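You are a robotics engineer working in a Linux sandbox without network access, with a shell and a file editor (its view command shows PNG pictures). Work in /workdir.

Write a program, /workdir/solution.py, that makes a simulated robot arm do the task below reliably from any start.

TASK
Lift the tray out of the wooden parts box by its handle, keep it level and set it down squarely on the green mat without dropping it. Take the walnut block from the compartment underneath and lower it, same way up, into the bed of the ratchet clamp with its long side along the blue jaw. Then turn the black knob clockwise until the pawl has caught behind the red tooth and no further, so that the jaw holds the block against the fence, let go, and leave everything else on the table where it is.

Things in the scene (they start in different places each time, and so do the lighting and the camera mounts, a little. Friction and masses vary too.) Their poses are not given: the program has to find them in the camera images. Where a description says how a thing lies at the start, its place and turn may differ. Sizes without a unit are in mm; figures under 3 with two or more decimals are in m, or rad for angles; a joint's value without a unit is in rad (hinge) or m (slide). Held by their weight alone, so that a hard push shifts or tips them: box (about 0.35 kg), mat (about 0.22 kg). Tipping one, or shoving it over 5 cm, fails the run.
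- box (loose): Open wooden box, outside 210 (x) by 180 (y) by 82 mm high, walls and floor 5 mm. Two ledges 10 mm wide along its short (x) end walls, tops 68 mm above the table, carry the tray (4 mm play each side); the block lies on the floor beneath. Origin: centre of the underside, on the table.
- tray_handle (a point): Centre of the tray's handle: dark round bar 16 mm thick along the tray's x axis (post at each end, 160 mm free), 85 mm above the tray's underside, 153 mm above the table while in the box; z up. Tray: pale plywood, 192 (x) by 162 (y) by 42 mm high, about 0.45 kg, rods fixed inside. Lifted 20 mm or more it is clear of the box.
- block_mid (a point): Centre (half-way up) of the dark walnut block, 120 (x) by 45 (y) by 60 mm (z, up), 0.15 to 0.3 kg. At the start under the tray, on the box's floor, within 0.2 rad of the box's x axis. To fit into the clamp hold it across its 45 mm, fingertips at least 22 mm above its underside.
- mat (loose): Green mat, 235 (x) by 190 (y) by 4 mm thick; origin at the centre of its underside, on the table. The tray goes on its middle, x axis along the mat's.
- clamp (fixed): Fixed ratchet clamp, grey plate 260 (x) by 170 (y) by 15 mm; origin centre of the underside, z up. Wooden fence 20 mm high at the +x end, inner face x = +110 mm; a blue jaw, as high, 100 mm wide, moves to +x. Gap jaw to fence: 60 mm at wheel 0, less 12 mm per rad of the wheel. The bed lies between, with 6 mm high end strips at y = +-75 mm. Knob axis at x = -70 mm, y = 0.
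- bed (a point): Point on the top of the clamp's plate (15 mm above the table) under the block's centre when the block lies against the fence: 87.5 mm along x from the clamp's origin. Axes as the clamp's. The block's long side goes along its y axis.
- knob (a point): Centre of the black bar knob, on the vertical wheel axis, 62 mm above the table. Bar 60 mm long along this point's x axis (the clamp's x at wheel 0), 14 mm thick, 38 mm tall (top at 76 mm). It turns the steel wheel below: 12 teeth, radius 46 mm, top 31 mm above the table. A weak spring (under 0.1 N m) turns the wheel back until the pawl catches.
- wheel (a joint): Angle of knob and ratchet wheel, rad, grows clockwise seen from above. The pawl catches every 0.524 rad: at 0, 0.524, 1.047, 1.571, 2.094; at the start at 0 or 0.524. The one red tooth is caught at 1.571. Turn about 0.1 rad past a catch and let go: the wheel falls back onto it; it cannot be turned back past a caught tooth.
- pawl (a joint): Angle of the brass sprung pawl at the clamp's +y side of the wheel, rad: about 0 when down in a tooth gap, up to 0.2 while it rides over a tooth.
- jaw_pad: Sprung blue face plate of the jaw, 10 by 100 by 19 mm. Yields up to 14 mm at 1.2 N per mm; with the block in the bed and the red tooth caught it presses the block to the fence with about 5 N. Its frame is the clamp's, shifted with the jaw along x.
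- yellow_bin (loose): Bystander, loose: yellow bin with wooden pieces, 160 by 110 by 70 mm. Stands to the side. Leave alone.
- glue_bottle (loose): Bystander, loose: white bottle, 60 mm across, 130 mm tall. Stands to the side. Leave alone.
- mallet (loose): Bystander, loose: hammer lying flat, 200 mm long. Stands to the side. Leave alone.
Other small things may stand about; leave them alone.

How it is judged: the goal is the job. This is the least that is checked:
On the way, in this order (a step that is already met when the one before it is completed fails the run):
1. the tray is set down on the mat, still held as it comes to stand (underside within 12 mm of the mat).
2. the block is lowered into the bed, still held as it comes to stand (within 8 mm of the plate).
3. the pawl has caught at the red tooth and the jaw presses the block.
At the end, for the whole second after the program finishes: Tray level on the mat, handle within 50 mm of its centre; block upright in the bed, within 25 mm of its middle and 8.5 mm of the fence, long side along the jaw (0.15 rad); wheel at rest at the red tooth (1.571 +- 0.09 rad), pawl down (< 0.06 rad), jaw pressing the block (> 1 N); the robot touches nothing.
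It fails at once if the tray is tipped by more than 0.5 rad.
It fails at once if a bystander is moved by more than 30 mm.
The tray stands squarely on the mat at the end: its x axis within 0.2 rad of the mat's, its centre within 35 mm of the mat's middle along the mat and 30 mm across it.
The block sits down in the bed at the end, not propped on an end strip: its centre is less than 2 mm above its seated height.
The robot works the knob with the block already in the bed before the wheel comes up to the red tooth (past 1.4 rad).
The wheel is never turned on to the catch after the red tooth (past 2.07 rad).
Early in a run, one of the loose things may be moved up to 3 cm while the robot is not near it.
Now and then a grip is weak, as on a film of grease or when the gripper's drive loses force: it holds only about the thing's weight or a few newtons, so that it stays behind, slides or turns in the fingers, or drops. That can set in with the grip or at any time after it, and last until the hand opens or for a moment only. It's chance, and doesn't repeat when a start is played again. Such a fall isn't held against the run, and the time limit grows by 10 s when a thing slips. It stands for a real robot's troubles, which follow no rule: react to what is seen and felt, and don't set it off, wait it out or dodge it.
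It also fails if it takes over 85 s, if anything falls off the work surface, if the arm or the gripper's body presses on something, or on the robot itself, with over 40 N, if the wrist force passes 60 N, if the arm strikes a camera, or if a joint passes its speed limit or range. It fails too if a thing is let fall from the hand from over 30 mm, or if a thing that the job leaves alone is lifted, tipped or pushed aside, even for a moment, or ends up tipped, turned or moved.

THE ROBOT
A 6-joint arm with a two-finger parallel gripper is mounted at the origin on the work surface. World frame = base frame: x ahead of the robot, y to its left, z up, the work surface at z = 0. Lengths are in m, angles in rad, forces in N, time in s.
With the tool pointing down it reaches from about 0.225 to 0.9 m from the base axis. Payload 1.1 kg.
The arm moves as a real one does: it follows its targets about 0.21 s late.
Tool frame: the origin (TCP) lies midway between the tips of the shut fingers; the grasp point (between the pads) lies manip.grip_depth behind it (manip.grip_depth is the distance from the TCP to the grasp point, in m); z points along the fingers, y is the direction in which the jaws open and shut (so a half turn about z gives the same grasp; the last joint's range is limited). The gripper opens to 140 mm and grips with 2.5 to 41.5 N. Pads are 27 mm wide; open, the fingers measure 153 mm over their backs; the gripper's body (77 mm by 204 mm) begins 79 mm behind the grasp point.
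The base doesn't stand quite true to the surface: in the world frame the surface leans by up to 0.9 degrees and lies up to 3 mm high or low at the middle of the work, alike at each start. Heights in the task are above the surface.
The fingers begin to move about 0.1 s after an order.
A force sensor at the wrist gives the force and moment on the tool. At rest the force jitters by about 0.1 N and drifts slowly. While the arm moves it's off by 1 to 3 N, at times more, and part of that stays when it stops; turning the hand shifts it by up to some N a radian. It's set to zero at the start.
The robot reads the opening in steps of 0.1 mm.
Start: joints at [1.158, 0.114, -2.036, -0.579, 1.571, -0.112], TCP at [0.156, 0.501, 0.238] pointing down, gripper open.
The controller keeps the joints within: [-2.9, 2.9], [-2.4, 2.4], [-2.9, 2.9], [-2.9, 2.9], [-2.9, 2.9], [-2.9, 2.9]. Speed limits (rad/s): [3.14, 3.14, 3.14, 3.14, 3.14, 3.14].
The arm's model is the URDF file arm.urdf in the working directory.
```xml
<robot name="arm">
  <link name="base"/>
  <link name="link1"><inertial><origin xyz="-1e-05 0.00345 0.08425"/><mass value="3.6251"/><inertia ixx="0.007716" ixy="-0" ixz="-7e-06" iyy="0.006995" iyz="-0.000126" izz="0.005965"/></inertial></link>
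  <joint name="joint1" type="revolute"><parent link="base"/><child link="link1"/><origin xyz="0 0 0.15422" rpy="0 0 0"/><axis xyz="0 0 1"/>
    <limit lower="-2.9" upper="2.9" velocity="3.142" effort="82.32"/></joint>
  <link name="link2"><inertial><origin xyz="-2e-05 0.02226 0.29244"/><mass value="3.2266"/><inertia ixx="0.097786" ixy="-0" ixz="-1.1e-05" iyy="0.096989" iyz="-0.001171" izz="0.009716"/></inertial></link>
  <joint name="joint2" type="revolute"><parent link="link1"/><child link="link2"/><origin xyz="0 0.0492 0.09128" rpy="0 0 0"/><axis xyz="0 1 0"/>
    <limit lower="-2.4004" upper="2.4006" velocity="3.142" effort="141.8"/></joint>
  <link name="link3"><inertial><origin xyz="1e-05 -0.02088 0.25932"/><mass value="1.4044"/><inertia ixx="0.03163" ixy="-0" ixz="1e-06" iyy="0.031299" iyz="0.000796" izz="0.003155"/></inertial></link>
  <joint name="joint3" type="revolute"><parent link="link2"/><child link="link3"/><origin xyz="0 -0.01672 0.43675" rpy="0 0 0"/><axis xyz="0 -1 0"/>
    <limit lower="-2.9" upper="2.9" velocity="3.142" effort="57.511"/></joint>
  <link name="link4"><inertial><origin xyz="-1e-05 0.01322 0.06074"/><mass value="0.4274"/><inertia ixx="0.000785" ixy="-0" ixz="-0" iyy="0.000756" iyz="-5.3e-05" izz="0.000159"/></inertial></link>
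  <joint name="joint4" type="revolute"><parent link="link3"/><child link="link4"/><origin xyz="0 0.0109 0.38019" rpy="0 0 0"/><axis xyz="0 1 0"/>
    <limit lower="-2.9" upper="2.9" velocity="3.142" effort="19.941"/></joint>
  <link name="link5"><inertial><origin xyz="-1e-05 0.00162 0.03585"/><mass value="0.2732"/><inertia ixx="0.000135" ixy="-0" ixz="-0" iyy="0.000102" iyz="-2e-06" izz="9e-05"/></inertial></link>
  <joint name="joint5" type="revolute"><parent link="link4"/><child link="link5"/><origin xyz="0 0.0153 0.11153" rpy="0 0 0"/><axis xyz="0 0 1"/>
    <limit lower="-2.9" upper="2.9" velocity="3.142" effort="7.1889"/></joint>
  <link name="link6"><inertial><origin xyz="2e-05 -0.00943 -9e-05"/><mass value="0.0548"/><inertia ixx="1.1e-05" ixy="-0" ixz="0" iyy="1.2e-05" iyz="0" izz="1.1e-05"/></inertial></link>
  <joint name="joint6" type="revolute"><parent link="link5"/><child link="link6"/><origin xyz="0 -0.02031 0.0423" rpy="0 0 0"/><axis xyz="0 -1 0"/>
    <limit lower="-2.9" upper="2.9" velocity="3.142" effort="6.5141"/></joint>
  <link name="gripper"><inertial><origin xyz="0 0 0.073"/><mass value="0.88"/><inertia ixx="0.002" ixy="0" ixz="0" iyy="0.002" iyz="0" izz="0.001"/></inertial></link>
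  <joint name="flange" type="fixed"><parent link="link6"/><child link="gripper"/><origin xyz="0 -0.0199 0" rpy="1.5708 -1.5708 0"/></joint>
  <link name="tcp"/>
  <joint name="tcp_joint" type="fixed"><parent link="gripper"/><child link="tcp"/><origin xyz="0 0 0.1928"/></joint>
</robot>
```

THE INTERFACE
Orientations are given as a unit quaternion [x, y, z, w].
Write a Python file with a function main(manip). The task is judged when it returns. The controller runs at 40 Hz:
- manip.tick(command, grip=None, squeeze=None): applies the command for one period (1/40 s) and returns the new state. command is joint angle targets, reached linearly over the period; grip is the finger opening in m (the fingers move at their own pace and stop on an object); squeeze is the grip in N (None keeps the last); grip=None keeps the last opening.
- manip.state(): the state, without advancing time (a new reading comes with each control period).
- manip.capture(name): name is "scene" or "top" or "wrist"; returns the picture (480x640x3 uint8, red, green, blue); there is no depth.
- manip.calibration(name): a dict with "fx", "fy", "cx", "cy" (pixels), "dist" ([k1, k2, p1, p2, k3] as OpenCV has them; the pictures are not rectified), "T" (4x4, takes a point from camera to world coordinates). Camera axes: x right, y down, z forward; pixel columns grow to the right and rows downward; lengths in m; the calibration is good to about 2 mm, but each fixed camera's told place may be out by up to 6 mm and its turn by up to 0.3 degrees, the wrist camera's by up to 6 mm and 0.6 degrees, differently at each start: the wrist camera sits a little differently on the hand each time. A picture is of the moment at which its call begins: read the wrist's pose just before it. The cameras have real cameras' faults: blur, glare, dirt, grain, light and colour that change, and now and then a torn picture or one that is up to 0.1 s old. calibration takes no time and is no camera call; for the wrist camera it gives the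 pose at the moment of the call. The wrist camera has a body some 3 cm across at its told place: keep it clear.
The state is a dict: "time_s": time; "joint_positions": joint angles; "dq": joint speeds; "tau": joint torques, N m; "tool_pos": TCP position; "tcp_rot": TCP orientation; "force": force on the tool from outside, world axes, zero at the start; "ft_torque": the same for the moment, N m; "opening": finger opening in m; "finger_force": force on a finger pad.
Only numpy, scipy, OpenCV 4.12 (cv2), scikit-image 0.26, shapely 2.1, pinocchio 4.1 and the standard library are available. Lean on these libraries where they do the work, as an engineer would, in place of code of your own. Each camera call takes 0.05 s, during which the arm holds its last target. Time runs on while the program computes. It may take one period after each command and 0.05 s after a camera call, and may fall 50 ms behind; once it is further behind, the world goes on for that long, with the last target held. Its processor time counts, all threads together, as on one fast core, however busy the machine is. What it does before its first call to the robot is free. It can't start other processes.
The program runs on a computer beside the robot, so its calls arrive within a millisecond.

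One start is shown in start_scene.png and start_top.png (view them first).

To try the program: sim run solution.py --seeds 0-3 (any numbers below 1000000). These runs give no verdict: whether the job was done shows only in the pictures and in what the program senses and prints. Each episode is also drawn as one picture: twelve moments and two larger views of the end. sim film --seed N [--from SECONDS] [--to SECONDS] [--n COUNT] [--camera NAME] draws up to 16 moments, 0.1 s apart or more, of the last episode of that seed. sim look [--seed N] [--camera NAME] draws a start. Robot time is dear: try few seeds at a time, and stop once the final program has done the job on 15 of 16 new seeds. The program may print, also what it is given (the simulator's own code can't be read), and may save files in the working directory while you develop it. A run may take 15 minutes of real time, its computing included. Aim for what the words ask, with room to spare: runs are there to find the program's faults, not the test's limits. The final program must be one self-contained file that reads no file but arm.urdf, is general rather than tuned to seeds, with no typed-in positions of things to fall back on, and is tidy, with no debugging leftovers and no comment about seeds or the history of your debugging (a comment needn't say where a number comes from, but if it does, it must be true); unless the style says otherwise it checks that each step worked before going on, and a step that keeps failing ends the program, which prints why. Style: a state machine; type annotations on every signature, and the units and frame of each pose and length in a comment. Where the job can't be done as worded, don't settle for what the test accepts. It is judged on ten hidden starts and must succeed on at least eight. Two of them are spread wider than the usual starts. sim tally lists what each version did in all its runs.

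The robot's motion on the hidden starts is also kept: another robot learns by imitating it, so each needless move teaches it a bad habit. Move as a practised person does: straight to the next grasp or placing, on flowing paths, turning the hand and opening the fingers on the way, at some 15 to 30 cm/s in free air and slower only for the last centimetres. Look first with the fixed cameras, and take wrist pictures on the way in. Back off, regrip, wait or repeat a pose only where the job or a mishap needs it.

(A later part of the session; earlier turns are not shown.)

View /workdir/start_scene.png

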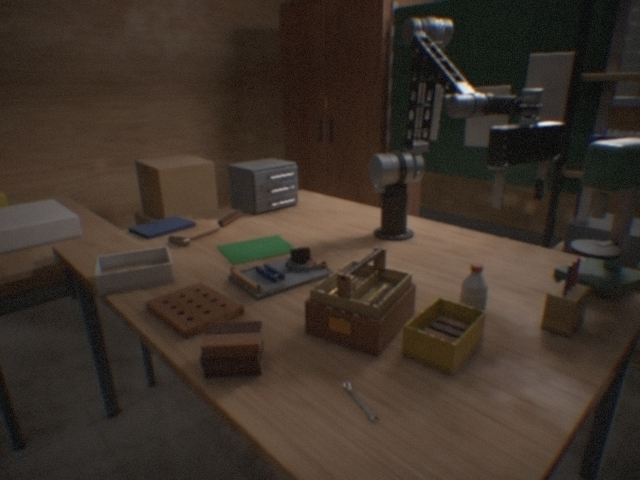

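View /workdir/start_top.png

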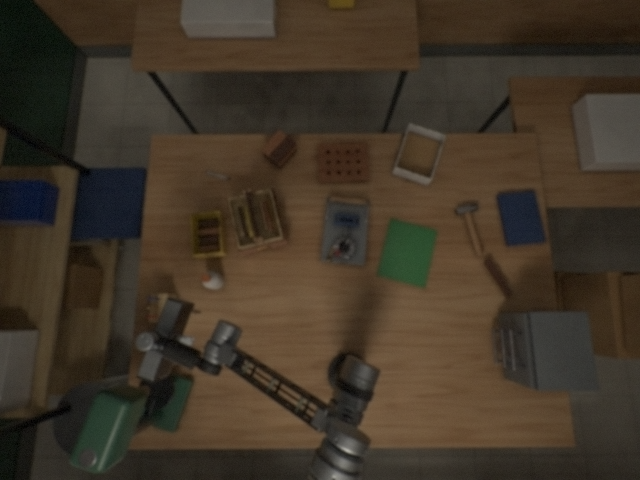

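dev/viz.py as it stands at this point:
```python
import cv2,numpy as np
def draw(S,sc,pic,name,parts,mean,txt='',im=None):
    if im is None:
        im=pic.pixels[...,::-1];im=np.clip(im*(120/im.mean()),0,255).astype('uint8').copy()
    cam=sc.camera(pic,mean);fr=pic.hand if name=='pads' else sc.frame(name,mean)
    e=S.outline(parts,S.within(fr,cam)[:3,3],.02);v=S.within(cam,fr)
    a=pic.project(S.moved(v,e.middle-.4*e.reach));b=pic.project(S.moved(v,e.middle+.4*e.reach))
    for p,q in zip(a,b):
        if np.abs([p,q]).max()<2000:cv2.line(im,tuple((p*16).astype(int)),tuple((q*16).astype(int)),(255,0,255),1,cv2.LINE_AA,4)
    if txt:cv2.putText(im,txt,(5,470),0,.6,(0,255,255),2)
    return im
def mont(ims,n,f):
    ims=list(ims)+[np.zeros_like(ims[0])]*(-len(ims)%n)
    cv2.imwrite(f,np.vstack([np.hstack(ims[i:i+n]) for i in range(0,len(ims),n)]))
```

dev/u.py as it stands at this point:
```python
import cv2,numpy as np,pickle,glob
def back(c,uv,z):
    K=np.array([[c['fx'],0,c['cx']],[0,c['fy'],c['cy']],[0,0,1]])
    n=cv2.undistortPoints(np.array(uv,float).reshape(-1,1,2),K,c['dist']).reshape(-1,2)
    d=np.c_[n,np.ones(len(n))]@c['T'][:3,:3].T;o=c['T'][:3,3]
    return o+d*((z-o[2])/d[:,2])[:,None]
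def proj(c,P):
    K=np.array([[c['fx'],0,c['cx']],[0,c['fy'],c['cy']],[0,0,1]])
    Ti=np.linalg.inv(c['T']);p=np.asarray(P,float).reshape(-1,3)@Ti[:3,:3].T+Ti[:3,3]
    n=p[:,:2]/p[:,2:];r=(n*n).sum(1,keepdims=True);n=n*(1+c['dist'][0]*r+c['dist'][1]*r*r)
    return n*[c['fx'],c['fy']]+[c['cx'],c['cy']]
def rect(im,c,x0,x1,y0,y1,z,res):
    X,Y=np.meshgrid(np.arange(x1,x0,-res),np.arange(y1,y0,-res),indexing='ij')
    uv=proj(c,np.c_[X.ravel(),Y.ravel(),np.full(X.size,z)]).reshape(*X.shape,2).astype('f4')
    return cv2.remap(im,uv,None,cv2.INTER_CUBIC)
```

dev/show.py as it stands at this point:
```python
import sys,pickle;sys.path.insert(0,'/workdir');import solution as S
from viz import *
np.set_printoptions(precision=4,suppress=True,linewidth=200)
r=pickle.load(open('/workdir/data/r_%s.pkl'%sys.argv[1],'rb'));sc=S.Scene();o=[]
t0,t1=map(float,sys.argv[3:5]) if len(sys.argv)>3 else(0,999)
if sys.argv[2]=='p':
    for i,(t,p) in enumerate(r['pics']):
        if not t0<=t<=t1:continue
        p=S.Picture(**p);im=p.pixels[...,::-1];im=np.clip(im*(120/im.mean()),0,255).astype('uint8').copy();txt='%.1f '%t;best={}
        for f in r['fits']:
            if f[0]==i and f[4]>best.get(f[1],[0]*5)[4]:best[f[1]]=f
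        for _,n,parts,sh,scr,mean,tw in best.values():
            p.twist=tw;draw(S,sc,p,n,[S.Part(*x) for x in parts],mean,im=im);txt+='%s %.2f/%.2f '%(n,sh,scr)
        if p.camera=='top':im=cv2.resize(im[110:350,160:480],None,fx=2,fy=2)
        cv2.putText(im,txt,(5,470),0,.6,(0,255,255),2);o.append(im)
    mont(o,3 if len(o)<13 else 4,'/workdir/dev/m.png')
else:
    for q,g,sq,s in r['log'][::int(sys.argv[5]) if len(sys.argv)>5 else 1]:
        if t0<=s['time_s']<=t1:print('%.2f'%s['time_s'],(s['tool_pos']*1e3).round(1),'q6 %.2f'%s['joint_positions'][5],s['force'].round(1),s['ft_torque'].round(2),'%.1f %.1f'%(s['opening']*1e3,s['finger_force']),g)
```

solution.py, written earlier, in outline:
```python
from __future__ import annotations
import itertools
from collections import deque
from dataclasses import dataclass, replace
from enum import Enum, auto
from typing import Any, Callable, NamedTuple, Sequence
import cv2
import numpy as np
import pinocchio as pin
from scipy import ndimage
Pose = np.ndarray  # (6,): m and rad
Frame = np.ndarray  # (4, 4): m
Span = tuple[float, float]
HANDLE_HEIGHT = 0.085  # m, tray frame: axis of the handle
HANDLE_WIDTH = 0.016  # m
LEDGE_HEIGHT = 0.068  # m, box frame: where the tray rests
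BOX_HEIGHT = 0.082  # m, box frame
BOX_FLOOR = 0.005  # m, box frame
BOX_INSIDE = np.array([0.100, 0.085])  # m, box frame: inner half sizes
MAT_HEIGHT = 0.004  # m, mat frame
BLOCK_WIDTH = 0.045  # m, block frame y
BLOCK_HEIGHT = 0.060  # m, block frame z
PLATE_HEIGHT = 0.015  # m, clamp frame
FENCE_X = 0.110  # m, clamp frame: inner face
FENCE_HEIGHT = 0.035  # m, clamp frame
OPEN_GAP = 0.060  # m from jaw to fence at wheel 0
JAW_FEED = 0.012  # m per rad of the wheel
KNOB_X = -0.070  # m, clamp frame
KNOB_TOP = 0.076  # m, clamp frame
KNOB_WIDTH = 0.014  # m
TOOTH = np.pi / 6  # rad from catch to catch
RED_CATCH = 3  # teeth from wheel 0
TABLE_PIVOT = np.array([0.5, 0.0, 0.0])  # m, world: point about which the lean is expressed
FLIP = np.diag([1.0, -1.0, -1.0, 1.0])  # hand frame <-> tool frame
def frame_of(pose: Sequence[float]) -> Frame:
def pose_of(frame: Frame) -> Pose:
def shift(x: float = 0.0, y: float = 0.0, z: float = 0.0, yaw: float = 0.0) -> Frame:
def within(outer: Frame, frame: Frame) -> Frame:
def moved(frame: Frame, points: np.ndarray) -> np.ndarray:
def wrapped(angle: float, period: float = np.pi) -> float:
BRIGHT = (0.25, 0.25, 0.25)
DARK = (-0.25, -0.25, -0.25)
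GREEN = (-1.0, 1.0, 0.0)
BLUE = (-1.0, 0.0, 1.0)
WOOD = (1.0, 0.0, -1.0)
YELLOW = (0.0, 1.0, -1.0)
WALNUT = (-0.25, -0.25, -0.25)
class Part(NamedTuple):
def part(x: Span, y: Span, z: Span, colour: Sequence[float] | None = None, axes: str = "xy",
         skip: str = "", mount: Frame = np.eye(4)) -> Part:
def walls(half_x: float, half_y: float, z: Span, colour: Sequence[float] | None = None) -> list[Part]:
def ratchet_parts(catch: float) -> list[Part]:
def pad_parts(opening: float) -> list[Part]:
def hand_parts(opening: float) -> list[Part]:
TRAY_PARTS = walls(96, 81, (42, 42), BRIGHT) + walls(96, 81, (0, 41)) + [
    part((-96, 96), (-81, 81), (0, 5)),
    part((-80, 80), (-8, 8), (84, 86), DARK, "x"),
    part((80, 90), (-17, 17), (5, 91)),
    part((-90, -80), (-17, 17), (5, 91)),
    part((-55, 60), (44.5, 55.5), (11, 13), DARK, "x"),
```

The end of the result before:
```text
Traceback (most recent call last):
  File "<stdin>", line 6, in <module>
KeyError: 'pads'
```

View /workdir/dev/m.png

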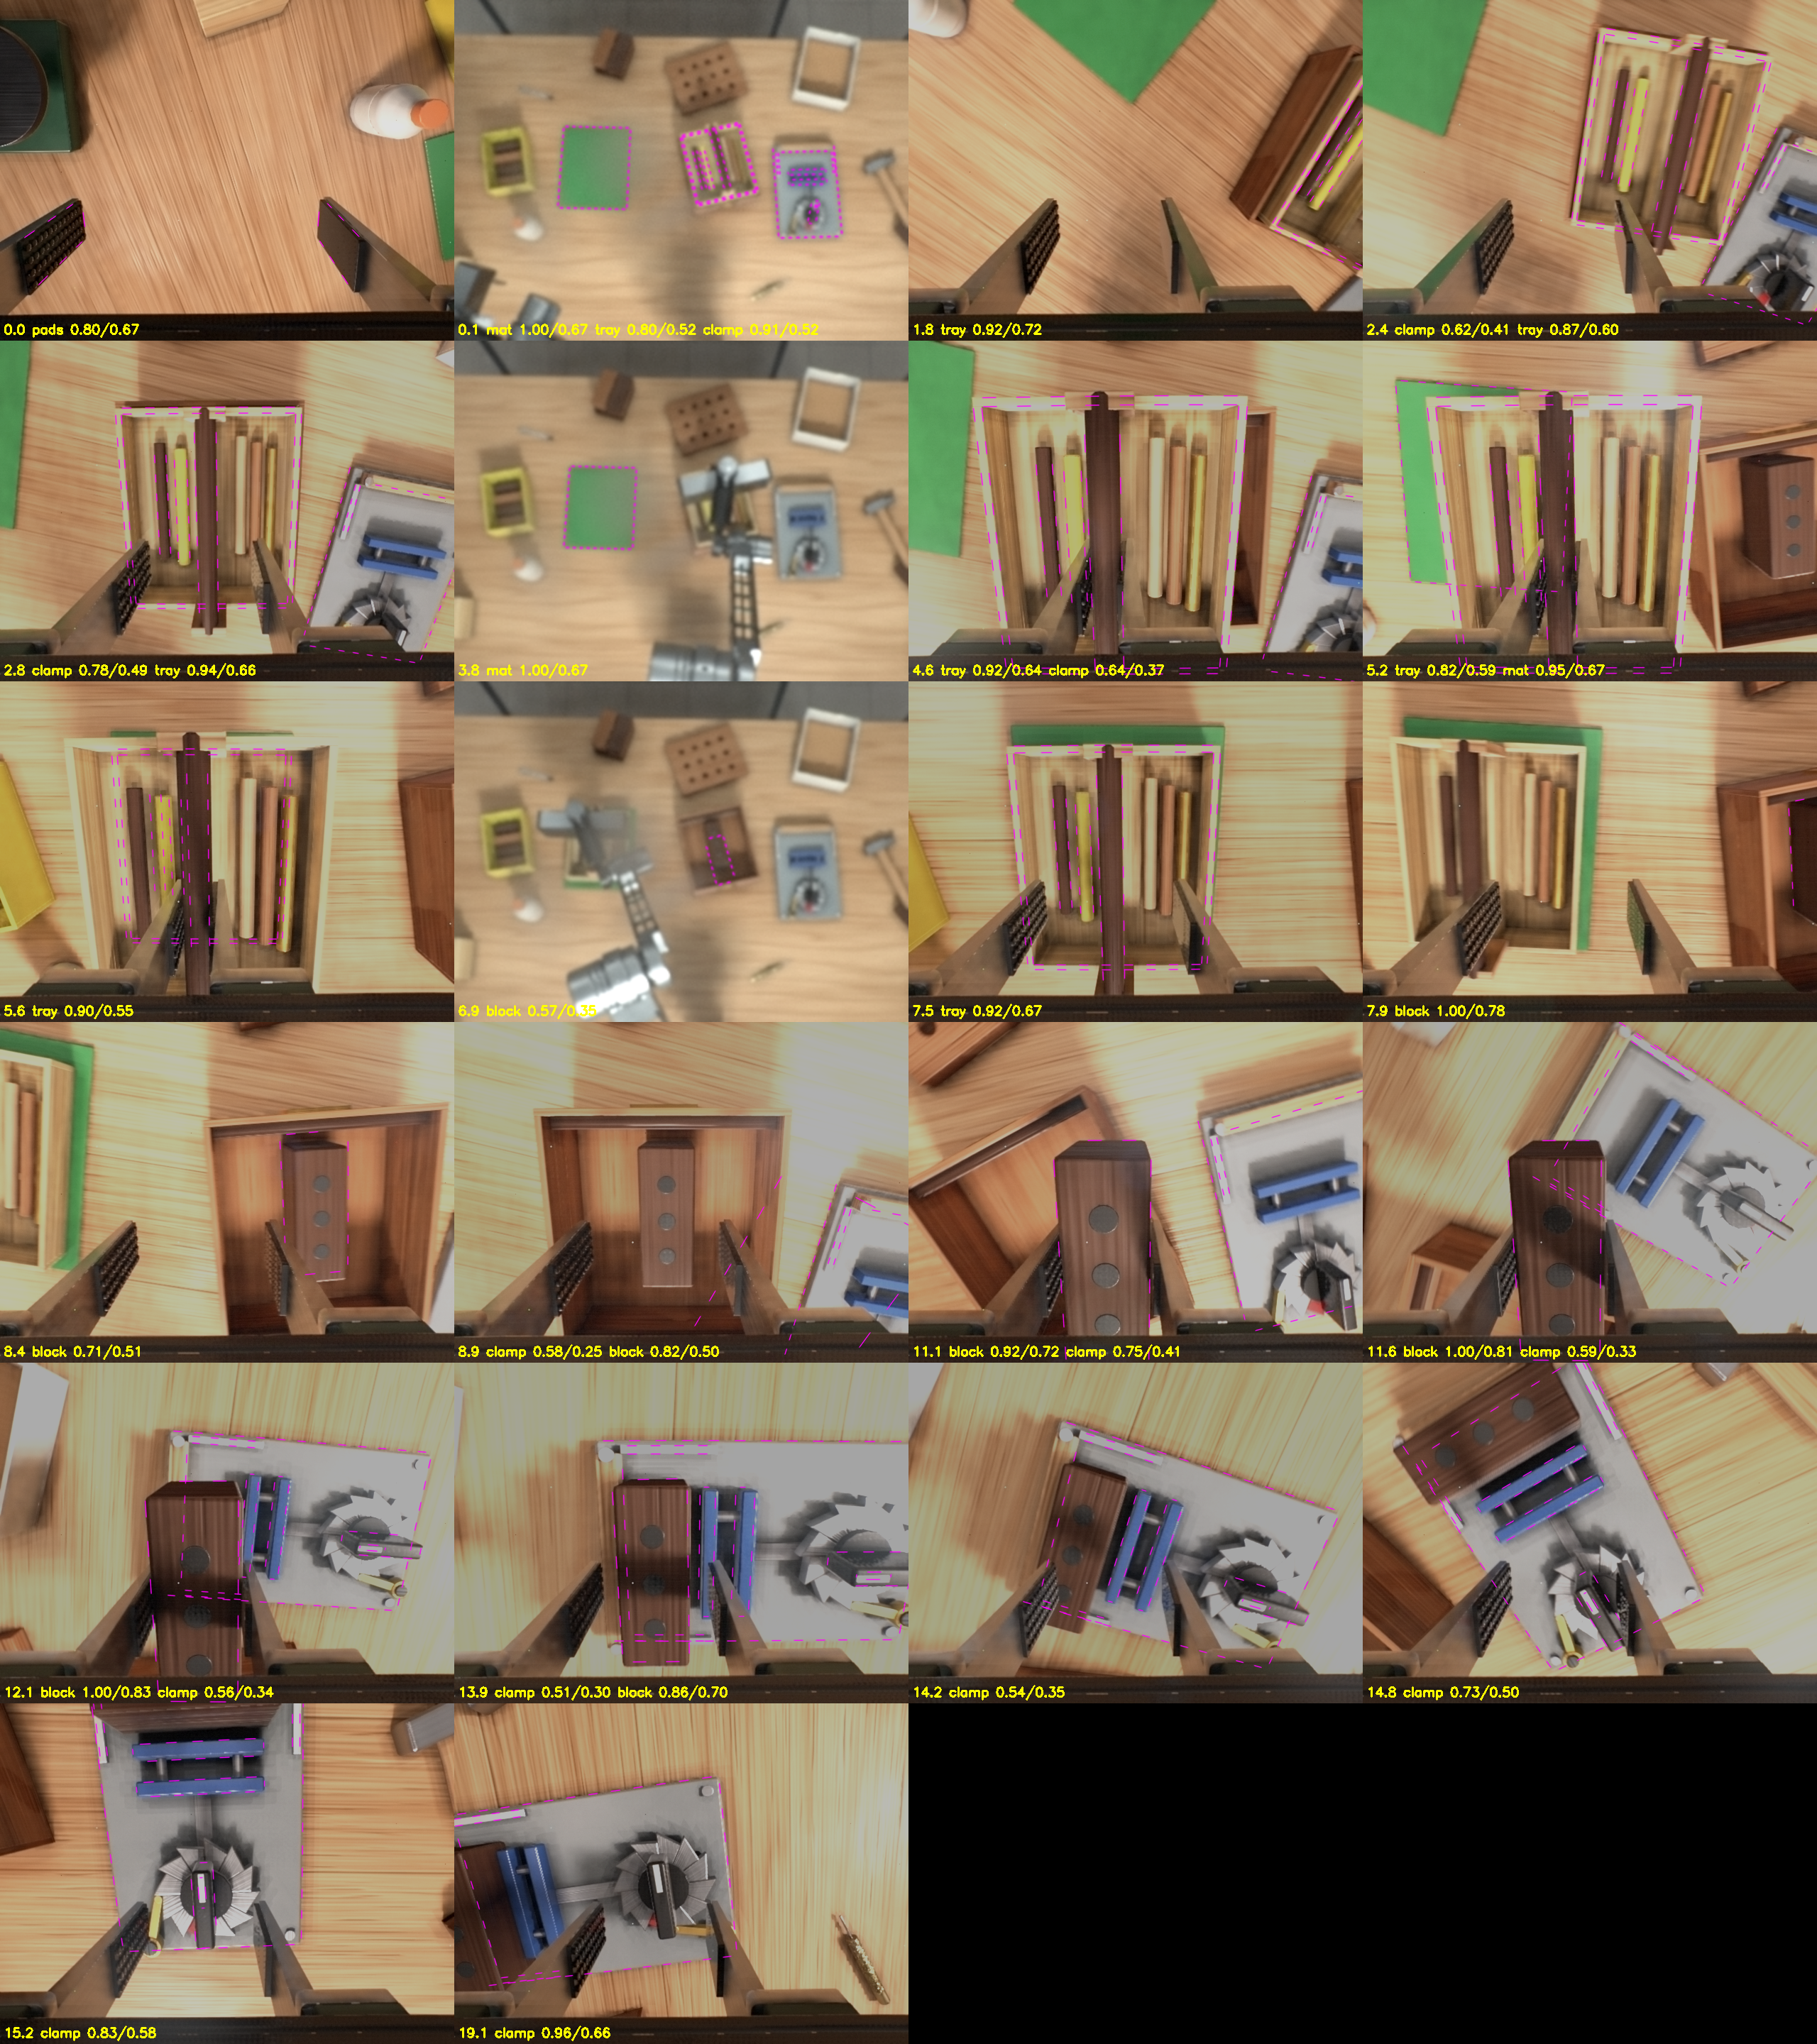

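```bash
cd /workdir/dev; python - <<'E'
import sys,pickle;sys.path.insert(0,'/workdir');import solution as S
from viz import *
np.set_printoptions(precision=1,suppress=True,linewidth=200)
r=pickle.load(open('/workdir/data/r_17732983.pkl','rb'))
for i,n,parts,sh,scr,m,tw in r['fits']:
    if sh:print(i,n,'%.2f %.2f'%(sh,scr),'age %.3f'%m[-1],m[:6]*1e3,m[14:17]*1e3,m[S.Scene.SLOT.get(n,slice(0))]*1e3)
mont([cv2.resize(r['pics'][i][1]['pixels'][60:460,120:560,::-1],None,fx=1.4,fy=1.4,interpolation=cv2.INTER_CUBIC) for i in(12,13,14,15,16,17)],3,'m2.png')
E
```

View /workdir/dev/m2.png

```text
0 pads 0.80 0.67 age 0.000 [-0.7 -3.3  2.2  2.9  1.6  3.8] [0. 0. 0.] []
1 mat 1.00 0.67 age 0.000 [-0.7 -3.3  2.2  2.9  1.6  3.8] [-0.2 -1.9  0.9] [550.8 330.6   0.    0.    0.   -9.5]
1 mat 1.00 0.67 age 0.000 [-0.7 -3.3  2.2  2.9  1.6  3.8] [-0.3 -2.7  0.9] [560.4 330.8   0.    0.    0.   -9.8]
1 mat 1.00 0.67 age 0.000 [-0.7 -3.3  2.2  2.9  1.6  3.8] [-0.1 -1.1  0.8] [541.2 330.4   0.    0.    0.   -8.7]
1 tray 0.80 0.52 age 0.000 [-0.7 -3.3  2.2  2.9  1.6  3.8] [-0.2 -1.6  0.8] [537.8 -11.6  68.    0.    0.  246.6]
1 tray 0.70 0.47 age 0.000 [-0.7 -3.3  2.2  2.9  1.6  3.8] [-0.3  1.1 -1.9] [549.7  -7.8  68.    0.    0.  245.6]
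1 tray 0.54 0.34 age 0.000 [-0.7 -3.3  2.2  2.9  1.6  3.8] [-0.2 -1.7  1.4] [580.4  -0.2  68.    0.    0.  238.3]
1 clamp 0.91 0.52 age 0.000 [-0.7 -3.3  2.2  2.9  1.6  3.8] [-0.1 -2.5  1.6] [ 490.  -263.1    0.     0.     0.    38.4]
1 clamp 0.57 0.34 age 0.000 [-0.7 -3.3  2.2  2.9  1.6  3.8] [-0.1 -2.8 -0.7] [  467.6  -264.9     0.      0.      0.  -3086.7]
1 clamp 0.91 0.52 age 0.000 [-0.7 -3.3  2.2  2.9  1.6  3.8] [-0.1 -1.   1.8] [ 495.7 -263.3    0.     0.     0.    38.6]
2 tray 0.92 0.72 age 0.029 [-0.6 -3.3  2.3  3.3  0.4  3.6] [ 0.4 -2.3  1. ] [541.8 -22.1  68.    0.    0.  221.1]
3 clamp 0.62 0.41 age -0.009 [-0.5 -3.2  2.3  3.7  0.4  3.7] [ 0.3 -2.6  1.5] [ 494.9 -263.3    0.     0.     0.    59.1]
3 tray 0.87 0.60 age -0.016 [-0.1 -3.3  2.6  3.4 -1.8  3.7] [ 1.8 -8.  -0.1] [541.2 -11.9  68.    0.    0.  236.6]
4 clamp 0.78 0.49 age 0.030 [-0.2 -3.4  2.6  3.2 -1.4  3.6] [ 1.8 -7.3 -0.4] [ 494.8 -259.5    0.     0.     0.    64.3]
4 tray 0.94 0.66 age -0.015 [-0.3 -3.4  2.6  3.2 -1.   3.6] [ 1.8 -6.3 -1. ] [539.8  -8.9  68.    0.    0.  244.7]
5 mat 1.00 0.67 age 0.000 [-0.3 -3.4  2.6  3.1 -0.8  3.5] [ 1.8 -6.8 -0.6] [557.8 313.    0.    0.    0.  -11.3]
6 tray 0.92 0.64 age 0.000 [-0.3 -3.3  2.6  3.5 -1.1  3.7] [ 1.8 -6.2 -1.4] [541.3  57.5 119.2  -2.2  -5.9 190.5]
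6 clamp 0.64 0.37 age 0.061 [-0.2 -3.4  2.6  3.3 -1.3  3.7] [ 1.7 -6.1 -1.3] [ 494.7 -259.6    0.     0.     0.    67.9]
7 tray 0.82 0.59 age 0.000 [-0.2 -3.3  2.6  3.5 -1.5  3.7] [ 1.7 -5.7 -1.9] [550.1 209.5 120.1  -6.3  -8.1  70. ]
7 mat 0.95 0.67 age 0.003 [-0.3 -3.5  2.6  2.7 -1.2  3.7] [ 1.6 -7.1 -2.4] [551.6 315.6   0.    0.    0.   -1.7]
8 tray 0.90 0.55 age 0.000 [-0.2 -3.4  2.6  2.9 -1.3  3.8] [ 1.6 -6.9 -2.9] [552.6 316.    4.6   1.1  -2.9  -1.8]
9 block 0.57 0.35 age 0.000 [-0.2 -3.4  2.6  3.  -1.3  3.8] [ 1.6 -6.8 -3. ] [517.9 -19.5   5.    0.    0.  257.8]
10 tray 0.92 0.67 age 0.002 [-0.2 -3.4  2.6  2.9 -1.3  3.8] [ 1.6 -6.8 -3.1] [552.3 316.6   5.    5.3 -16.4  -1.9]
11 block 1.00 0.78 age 0.001 [-0.2 -3.4  2.6  2.8 -1.3  3.9] [ 1.6 -6.8 -3. ] [557.2  -7.4   5.    0.    0.  249.7]
12 block 0.71 0.51 age -0.001 [-0.2 -3.5  2.6  2.7 -1.5  3.8] [ 1.5 -7.2 -2.6] [564.9  -4.9   5.    0.    0.  259.6]
13 clamp 0.58 0.25 age 0.018 [-0.2 -3.4  2.6  3.1 -1.4  3.7] [ 1.4 -7.2 -2.6] [ 495.1 -259.7    0.     0.     0.    68.1]
13 block 0.82 0.50 age -0.029 [-0.3 -3.4  2.6  3.  -1.1  3.7] [ 1.6 -7.3 -3.4] [ 563.3  -73.3  130.3    0.1    2.8 -212.8]
14 block 0.92 0.72 age 0.000 [-0.3 -3.3  2.6  3.6 -0.9  3.4] [ 1.5 -7.2 -4.4] [ 560.7  -73.   126.9    2.9   19.4 -215.3]
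14 clamp 0.75 0.41 age 0.001 [-0.4 -3.5  2.6  2.5 -0.3  3.4] [ 1.5 -7.3 -4.4] [ 496.  -260.6    0.     0.     0.    71.6]
15 block 1.00 0.81 age 0.000 [-0.5 -3.5  2.5  2.9 -0.3  3.2] [ 1.4 -7.4 -4.6] [ 568.4 -178.   119.5   -2.6   20.8 -978.7]
15 clamp 0.59 0.33 age 0.005 [ 0.  -3.4  2.7  3.2 -2.9  3.8] [ 1.5 -7.  -0.7] [ 494.9 -259.8    0.     0.     0.    67.6]
16 block 1.00 0.83 age 0.000 [ 0.1 -3.4  2.6  3.4 -3.   3.9] [ 1.4 -6.9 -0.5] [  573.2  -246.3   110.5     8.3    15.4 -1459.5]
16 clamp 0.56 0.34 age 0.063 [ 0.1 -3.7  2.7  1.  -3.4  4.9] [ 1.3 -7.1 -1.2] [ 493.1 -259.6    0.     0.     0.    60.7]
17 clamp 0.51 0.30 age 0.029 [ 0.1 -3.6  2.7  1.3 -2.8  5.5] [ 1.2 -6.9 -2.5] [ 492.2 -259.7    0.     0.     0.    58.5]
17 block 0.86 0.70 age -0.011 [ 0.2 -3.7  2.7  1.1 -3.5  5. ] [ 1.3 -6.8 -1.2] [  574.6  -251.     20.8    39.2     5.6 -1492. ]
18 clamp 0.54 0.35 age 0.003 [ 0.1 -3.5  2.6  1.9 -2.8  6.2] [ 1.3 -7.  -3.2] [ 491.9 -259.2    0.     0.     0.    57.7]
19 clamp 0.73 0.50 age 0.003 [ 0.  -3.3  2.5  3.1 -1.1  8.1] [ 1.5 -8.3 -2.9] [ 491.5 -259.5    0.     0.     0.    54.7]
20 clamp 0.83 0.58 age -0.001 [ 0.  -3.3  2.5  2.9 -0.9  8.4] [ 1.5 -8.  -3.2] [ 491.3 -259.3    0.     0.     0.    53.9]
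21 clamp 0.96 0.66 age -0.004 [-0.1 -3.3  2.5  3.  -0.3  8.4] [ 1.5 -8.3 -3.1] [ 491.5 -259.6    0.     0.     0.    51.8]
```

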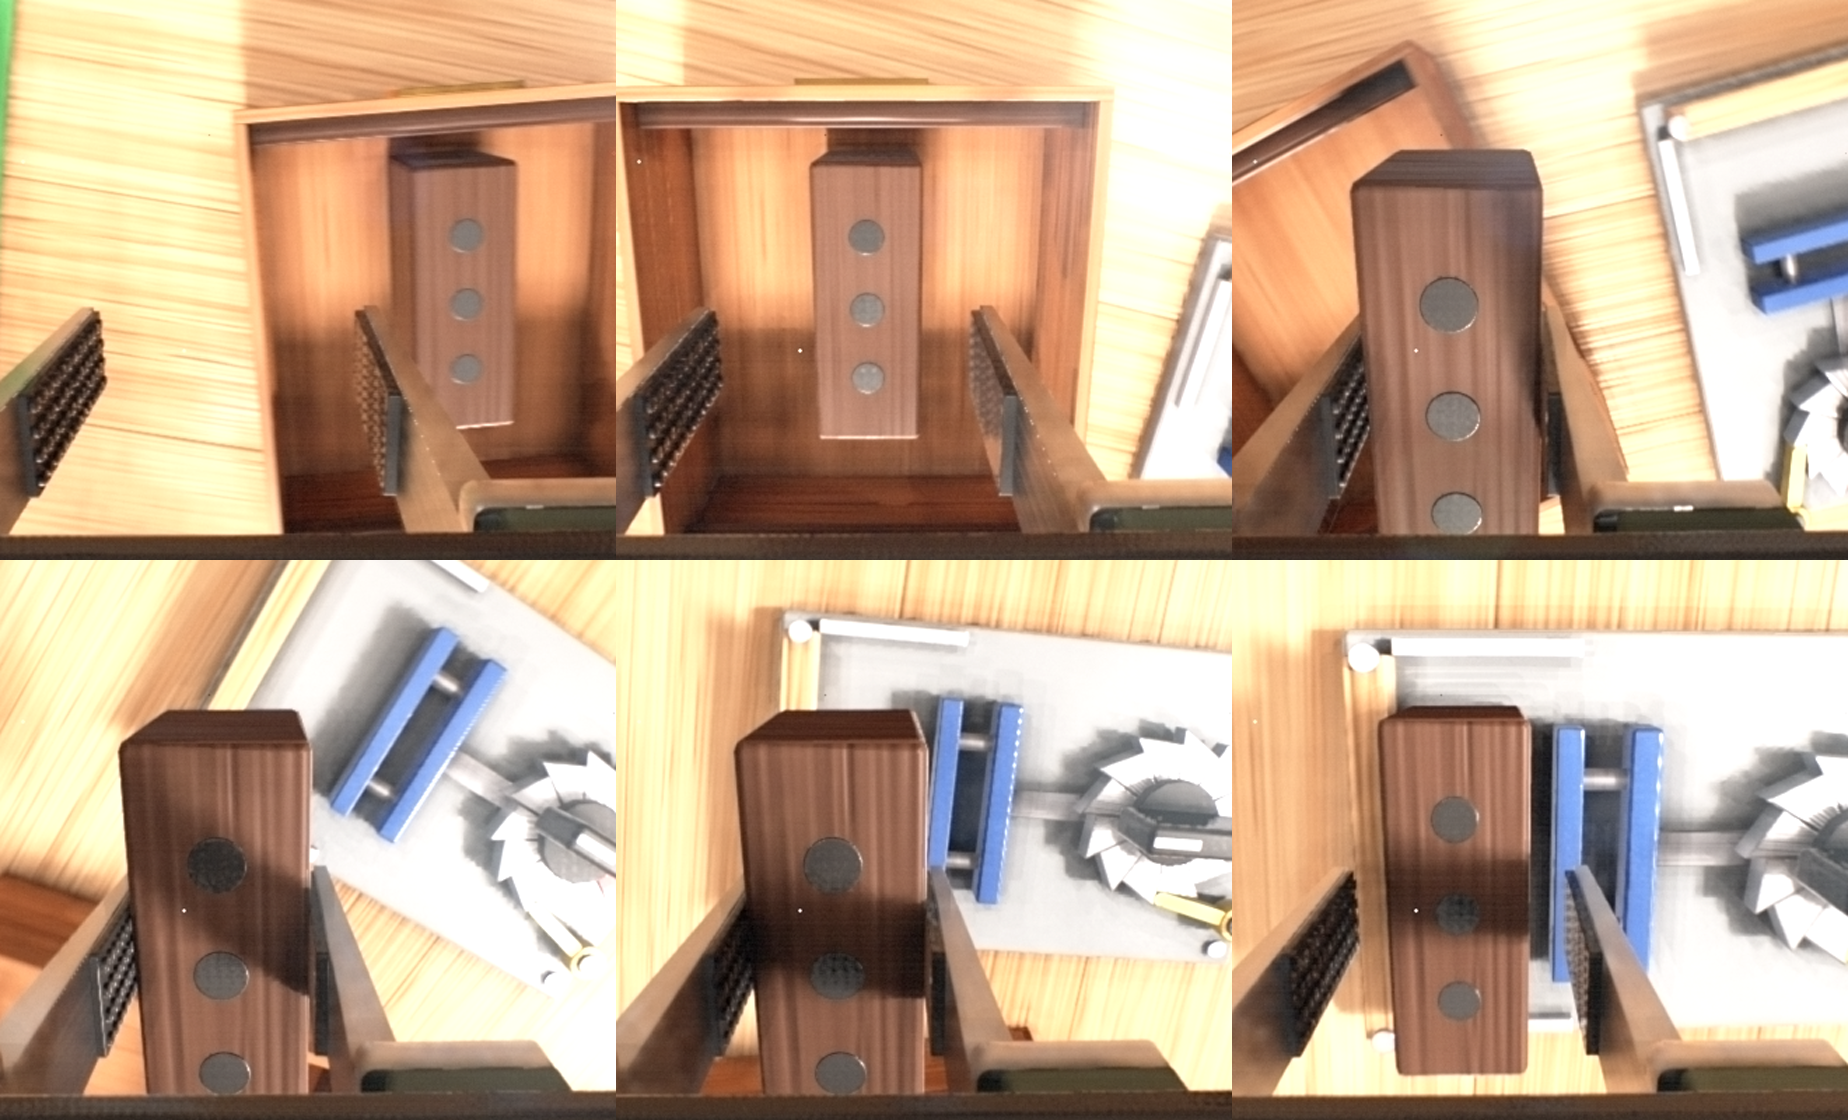

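```bash
cd /workdir/dev; python - <<'E'
import sys,pickle;sys.path.insert(0,'/workdir');import solution as S
from viz import *
from u import back
np.set_printoptions(precision=1,suppress=True,linewidth=200)
r=pickle.load(open('/workdir/data/r_17732983.pkl','rb'));sc=S.Scene();m=r['fits'][12][5].copy();m[-1]=0
for i,k,pts,z in[(12,0,[(466,235),(465,304),(464,368),(449,235),(483,235)],.068),(13,1,[(866,237),(867,309),(868,378),(848,237),(884,237),(866,165),(868,437)],.068),(14,2,[(1448,304),(1453,415),(1456,513),(1419,304),(1478,304),(1446,187)],None),(17,5,[(1454,819),(1457,913),(1459,1000),(1430,819),(1478,819),(1454,718),(1460,1073)],.080)]:
    p=S.Picture(**r['pics'][i][1]);c=dict(p.calibration);c['T']=sc.camera(p,m)
    uv=(np.array(pts)-[616*(k%3),560*(k//3)])/1.4+[120,60]
    if z is None:c['T']=S.within(p.hand,c['T']);z=.034
    P=back(c,uv,z)*1e3;print(i,p.hand[:3,3]*1e3,P[1],np.linalg.norm(P-P[1],axis=1),np.linalg.norm(P[3]-P[4]))
E
python show.py 17732983 l 9.7 10.3;python show.py 17732983 l 13 13.4
```

```text
12 [550.3  90.7 142.3] [555.8  -5.7  68. ] [30.2  0.  29.6 31.4 30.6] 14.401362336456126
13 [563.4   0.9 133.5] [555.4  -6.   68. ] [30.1  0.  30.6 31.  30.9 58.6 58.3] 14.387586586733793
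14 [562.8 -72.2 158.6] [-4.1 -1.  34. ] [29.   0.  28.3 29.9 29.7 56.8] 14.041842532082196
17 [ 572.3 -254.6   93.7] [ 574.  -247.2   80. ] [31.5  0.  31.6 32.5 32.3 63.  60.1] 15.139426765046888
9.71 [561.2  -7.4  34.5] q6 -0.37 [ 3.8 -3.6 -0.2] [-0.13 -0.15 -0.03] 51.4 0.0 0.0
9.73 [561.2  -7.   34.3] q6 -0.37 [ 3.7 -0.8 -0. ] [ 0.18 -0.08 -0.04] 46.1 0.3 0.0
9.76 [561.3  -7.4  34.3] q6 -0.37 [ 3.3 -4.5  2.8] [ 0.02  0.05 -0.05] 44.9 30.0 0.0
9.78 [561.3  -7.4  34.3] q6 -0.37 [ 2.3 -3.2  3.4] [ 0.09  0.25 -0.02] 44.9 30.0 0.0
9.81 [561.4  -7.4  34.3] q6 -0.37 [ 2.1 -3.4  3.9] [ 0.03  0.29 -0.02] 44.9 30.0 0.0
9.83 [561.4  -7.4  34.3] q6 -0.37 [ 2.1 -3.3  4.5] [ 0.05  0.32 -0.03] 44.9 30.0 0.0
9.86 [561.4  -7.4  34.3] q6 -0.37 [ 1.6 -3.2  4.9] [ 0.07  0.37 -0.02] 44.9 30.0 0.0
9.88 [561.5  -7.4  34.3] q6 -0.37 [ 1.8 -3.4  5.3] [ 0.05  0.4  -0.02] 44.9 30.0 0.0
9.91 [561.5  -7.5  34.3] q6 -0.37 [ 1.5 -3.3  6.1] [ 0.07  0.44 -0.02] 44.9 30.0 0.0
9.93 [561.5  -7.5  34.3] q6 -0.37 [ 3.  -3.4  3. ] [-0.19 -0.07 -0.01] 44.9 30.0 0.0
9.96 [561.5  -7.5  34.3] q6 -0.37 [ 3.3 -3.   3.3] [-0.09 -0.04 -0.08] 44.9 30.0 0.0
9.98 [561.5  -7.5  34.3] q6 -0.37 [ 3.6 -2.7  3.1] [-0.05 -0.1  -0.05] 44.9 30.0 0.0
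10.01 [561.5  -7.5  34.3] q6 -0.37 [ 3.7 -2.9  2.9] [-0.07 -0.15 -0.07] 44.9 30.0 0.0
10.03 [561.5  -7.5  34.3] q6 -0.37 [ 5.2 -2.9  0.3] [-0.13 -0.39 -0.01] 44.9 30.0 0.0
10.06 [561.2  -7.6  34.3] q6 -0.37 [ 5.1 -2.8 -0.8] [-0.18 -0.32 -0.03] 44.9 30.0 0.0
10.08 [560.5  -7.5  34.4] q6 -0.37 [ 4.8 -2.8 -3.2] [-0.13 -0.22 -0.03] 44.9 30.0 0.0
10.11 [559.6  -7.5  34.8] q6 -0.37 [ 4.  -3.4 -4. ] [-0.09 -0.14 -0.03] 44.9 30.0 0.0
10.13 [558.8  -7.4  35.8] q6 -0.37 [ 4.4 -2.9 -5.5] [-0.11 -0.13 -0.04] 44.9 30.0 0.0
10.16 [558.2  -7.4  37.6] q6 -0.37 [ 3.3 -2.4 -5.4] [-0.12 -0.13 -0.04] 44.9 30.0 0.0
10.18 [557.8  -7.4  40.2] q6 -0.37 [ 3.7 -2.5 -4.4] [-0.12 -0.17 -0.05] 44.9 30.0 0.0
10.21 [557.5  -7.3  43.4] q6 -0.37 [ 3.  -2.4 -5.5] [-0.06 -0.24 -0.03] 44.9 30.0 0.0
10.23 [557.2  -7.3  47.3] q6 -0.37 [ 2.1 -2.  -4.1] [-0.1  -0.12 -0.04] 44.9 30.0 0.0
10.26 [557.1  -7.3  51.8] q6 -0.37 [ 2.  -2.8 -5.3] [-0.1  -0.12 -0.04] 44.9 30.0 0.0
10.28 [557.2  -7.3  56.8] q6 -0.37 [ 3.  -3.9 -4.3] [-0.12 -0.16 -0.04] 44.9 30.0 0.0
13.01 [ 573.  -254.4   58. ] q6 1.00 [  0.3 -11.3  -2.7] [-0.4   0.01 -0.1 ] 44.9 30.0 0.0
13.03 [ 573.  -254.4   56.7] q6 1.00 [  0.  -10.8  -2.6] [-0.39  0.   -0.1 ] 44.9 30.0 0.0
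13.06 [ 572.9 -254.4   55.4] q6 1.00 [  0.1 -10.4  -2.6] [-0.39 -0.02 -0.09] 44.9 30.0 0.0
13.08 [ 572.9 -254.4   54.2] q6 1.00 [  0.7 -10.4  -2.4] [-0.39 -0.01 -0.1 ] 44.9 30.0 0.0
13.11 [ 573.2 -254.6   53.4] q6 1.00 [ -2.8 -10.4   5.3] [0.06 0.47 0.01] 44.9 30.0 0.0
13.13 [ 573.7 -255.    52.9] q6 1.00 [ -1.8 -11.6   6.4] [-0.07  0.29  0.01] 44.9 30.0 0.0
13.16 [ 574.  -255.3   52.4] q6 1.00 [ -1.5 -11.8   6.4] [-0.15  0.3  -0.01] 44.9 30.0 0.062
13.18 [ 574.2 -255.5   51.8] q6 1.00 [ -1.4 -12.1   6.9] [-0.26  0.16 -0.05] 44.9 30.0 0.062
13.21 [ 574.4 -255.7   51.2] q6 1.00 [ -0.3 -12.8   6. ] [-0.29 -0.02 -0.09] 44.9 30.0 0.062
13.23 [ 574.4 -255.8   51. ] q6 1.00 [ -0.3 -12.5   5.5] [-0.26 -0.09 -0.12] 44.9 30.0 0.062
13.26 [ 574.1 -255.6   50.6] q6 1.00 [ -0.7 -10.1  -0.7] [-0.35  0.06 -0.1 ] 46.4 0.0 0.062
13.28 [ 573.7 -255.4   50.4] q6 1.00 [ -0.4 -11.1  -0.4] [-0.41  0.02 -0.11] 49.5 0.0 0.062
13.31 [ 573.4 -255.2   50.3] q6 1.00 [ -0.1 -10.7  -0.7] [-0.38  0.01 -0.1 ] 53.7 0.0 0.062
13.33 [ 573.2 -255.1   50.4] q6 1.00 [ -0.6 -10.7  -0.1] [-0.39  0.04 -0.1 ] 57.2 0.0 0.062
13.36 [ 573.1 -255.1   50.7] q6 1.00 [ -0.3 -10.5  -0.1] [-0.38  0.03 -0.11] 59.0 0.0 0.062
13.38 [ 573.1 -255.    51. ] q6 1.00 [ -0.2 -10.5  -0.3] [-0.39  0.02 -0.1 ] 60.3 0.0 0.062
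```

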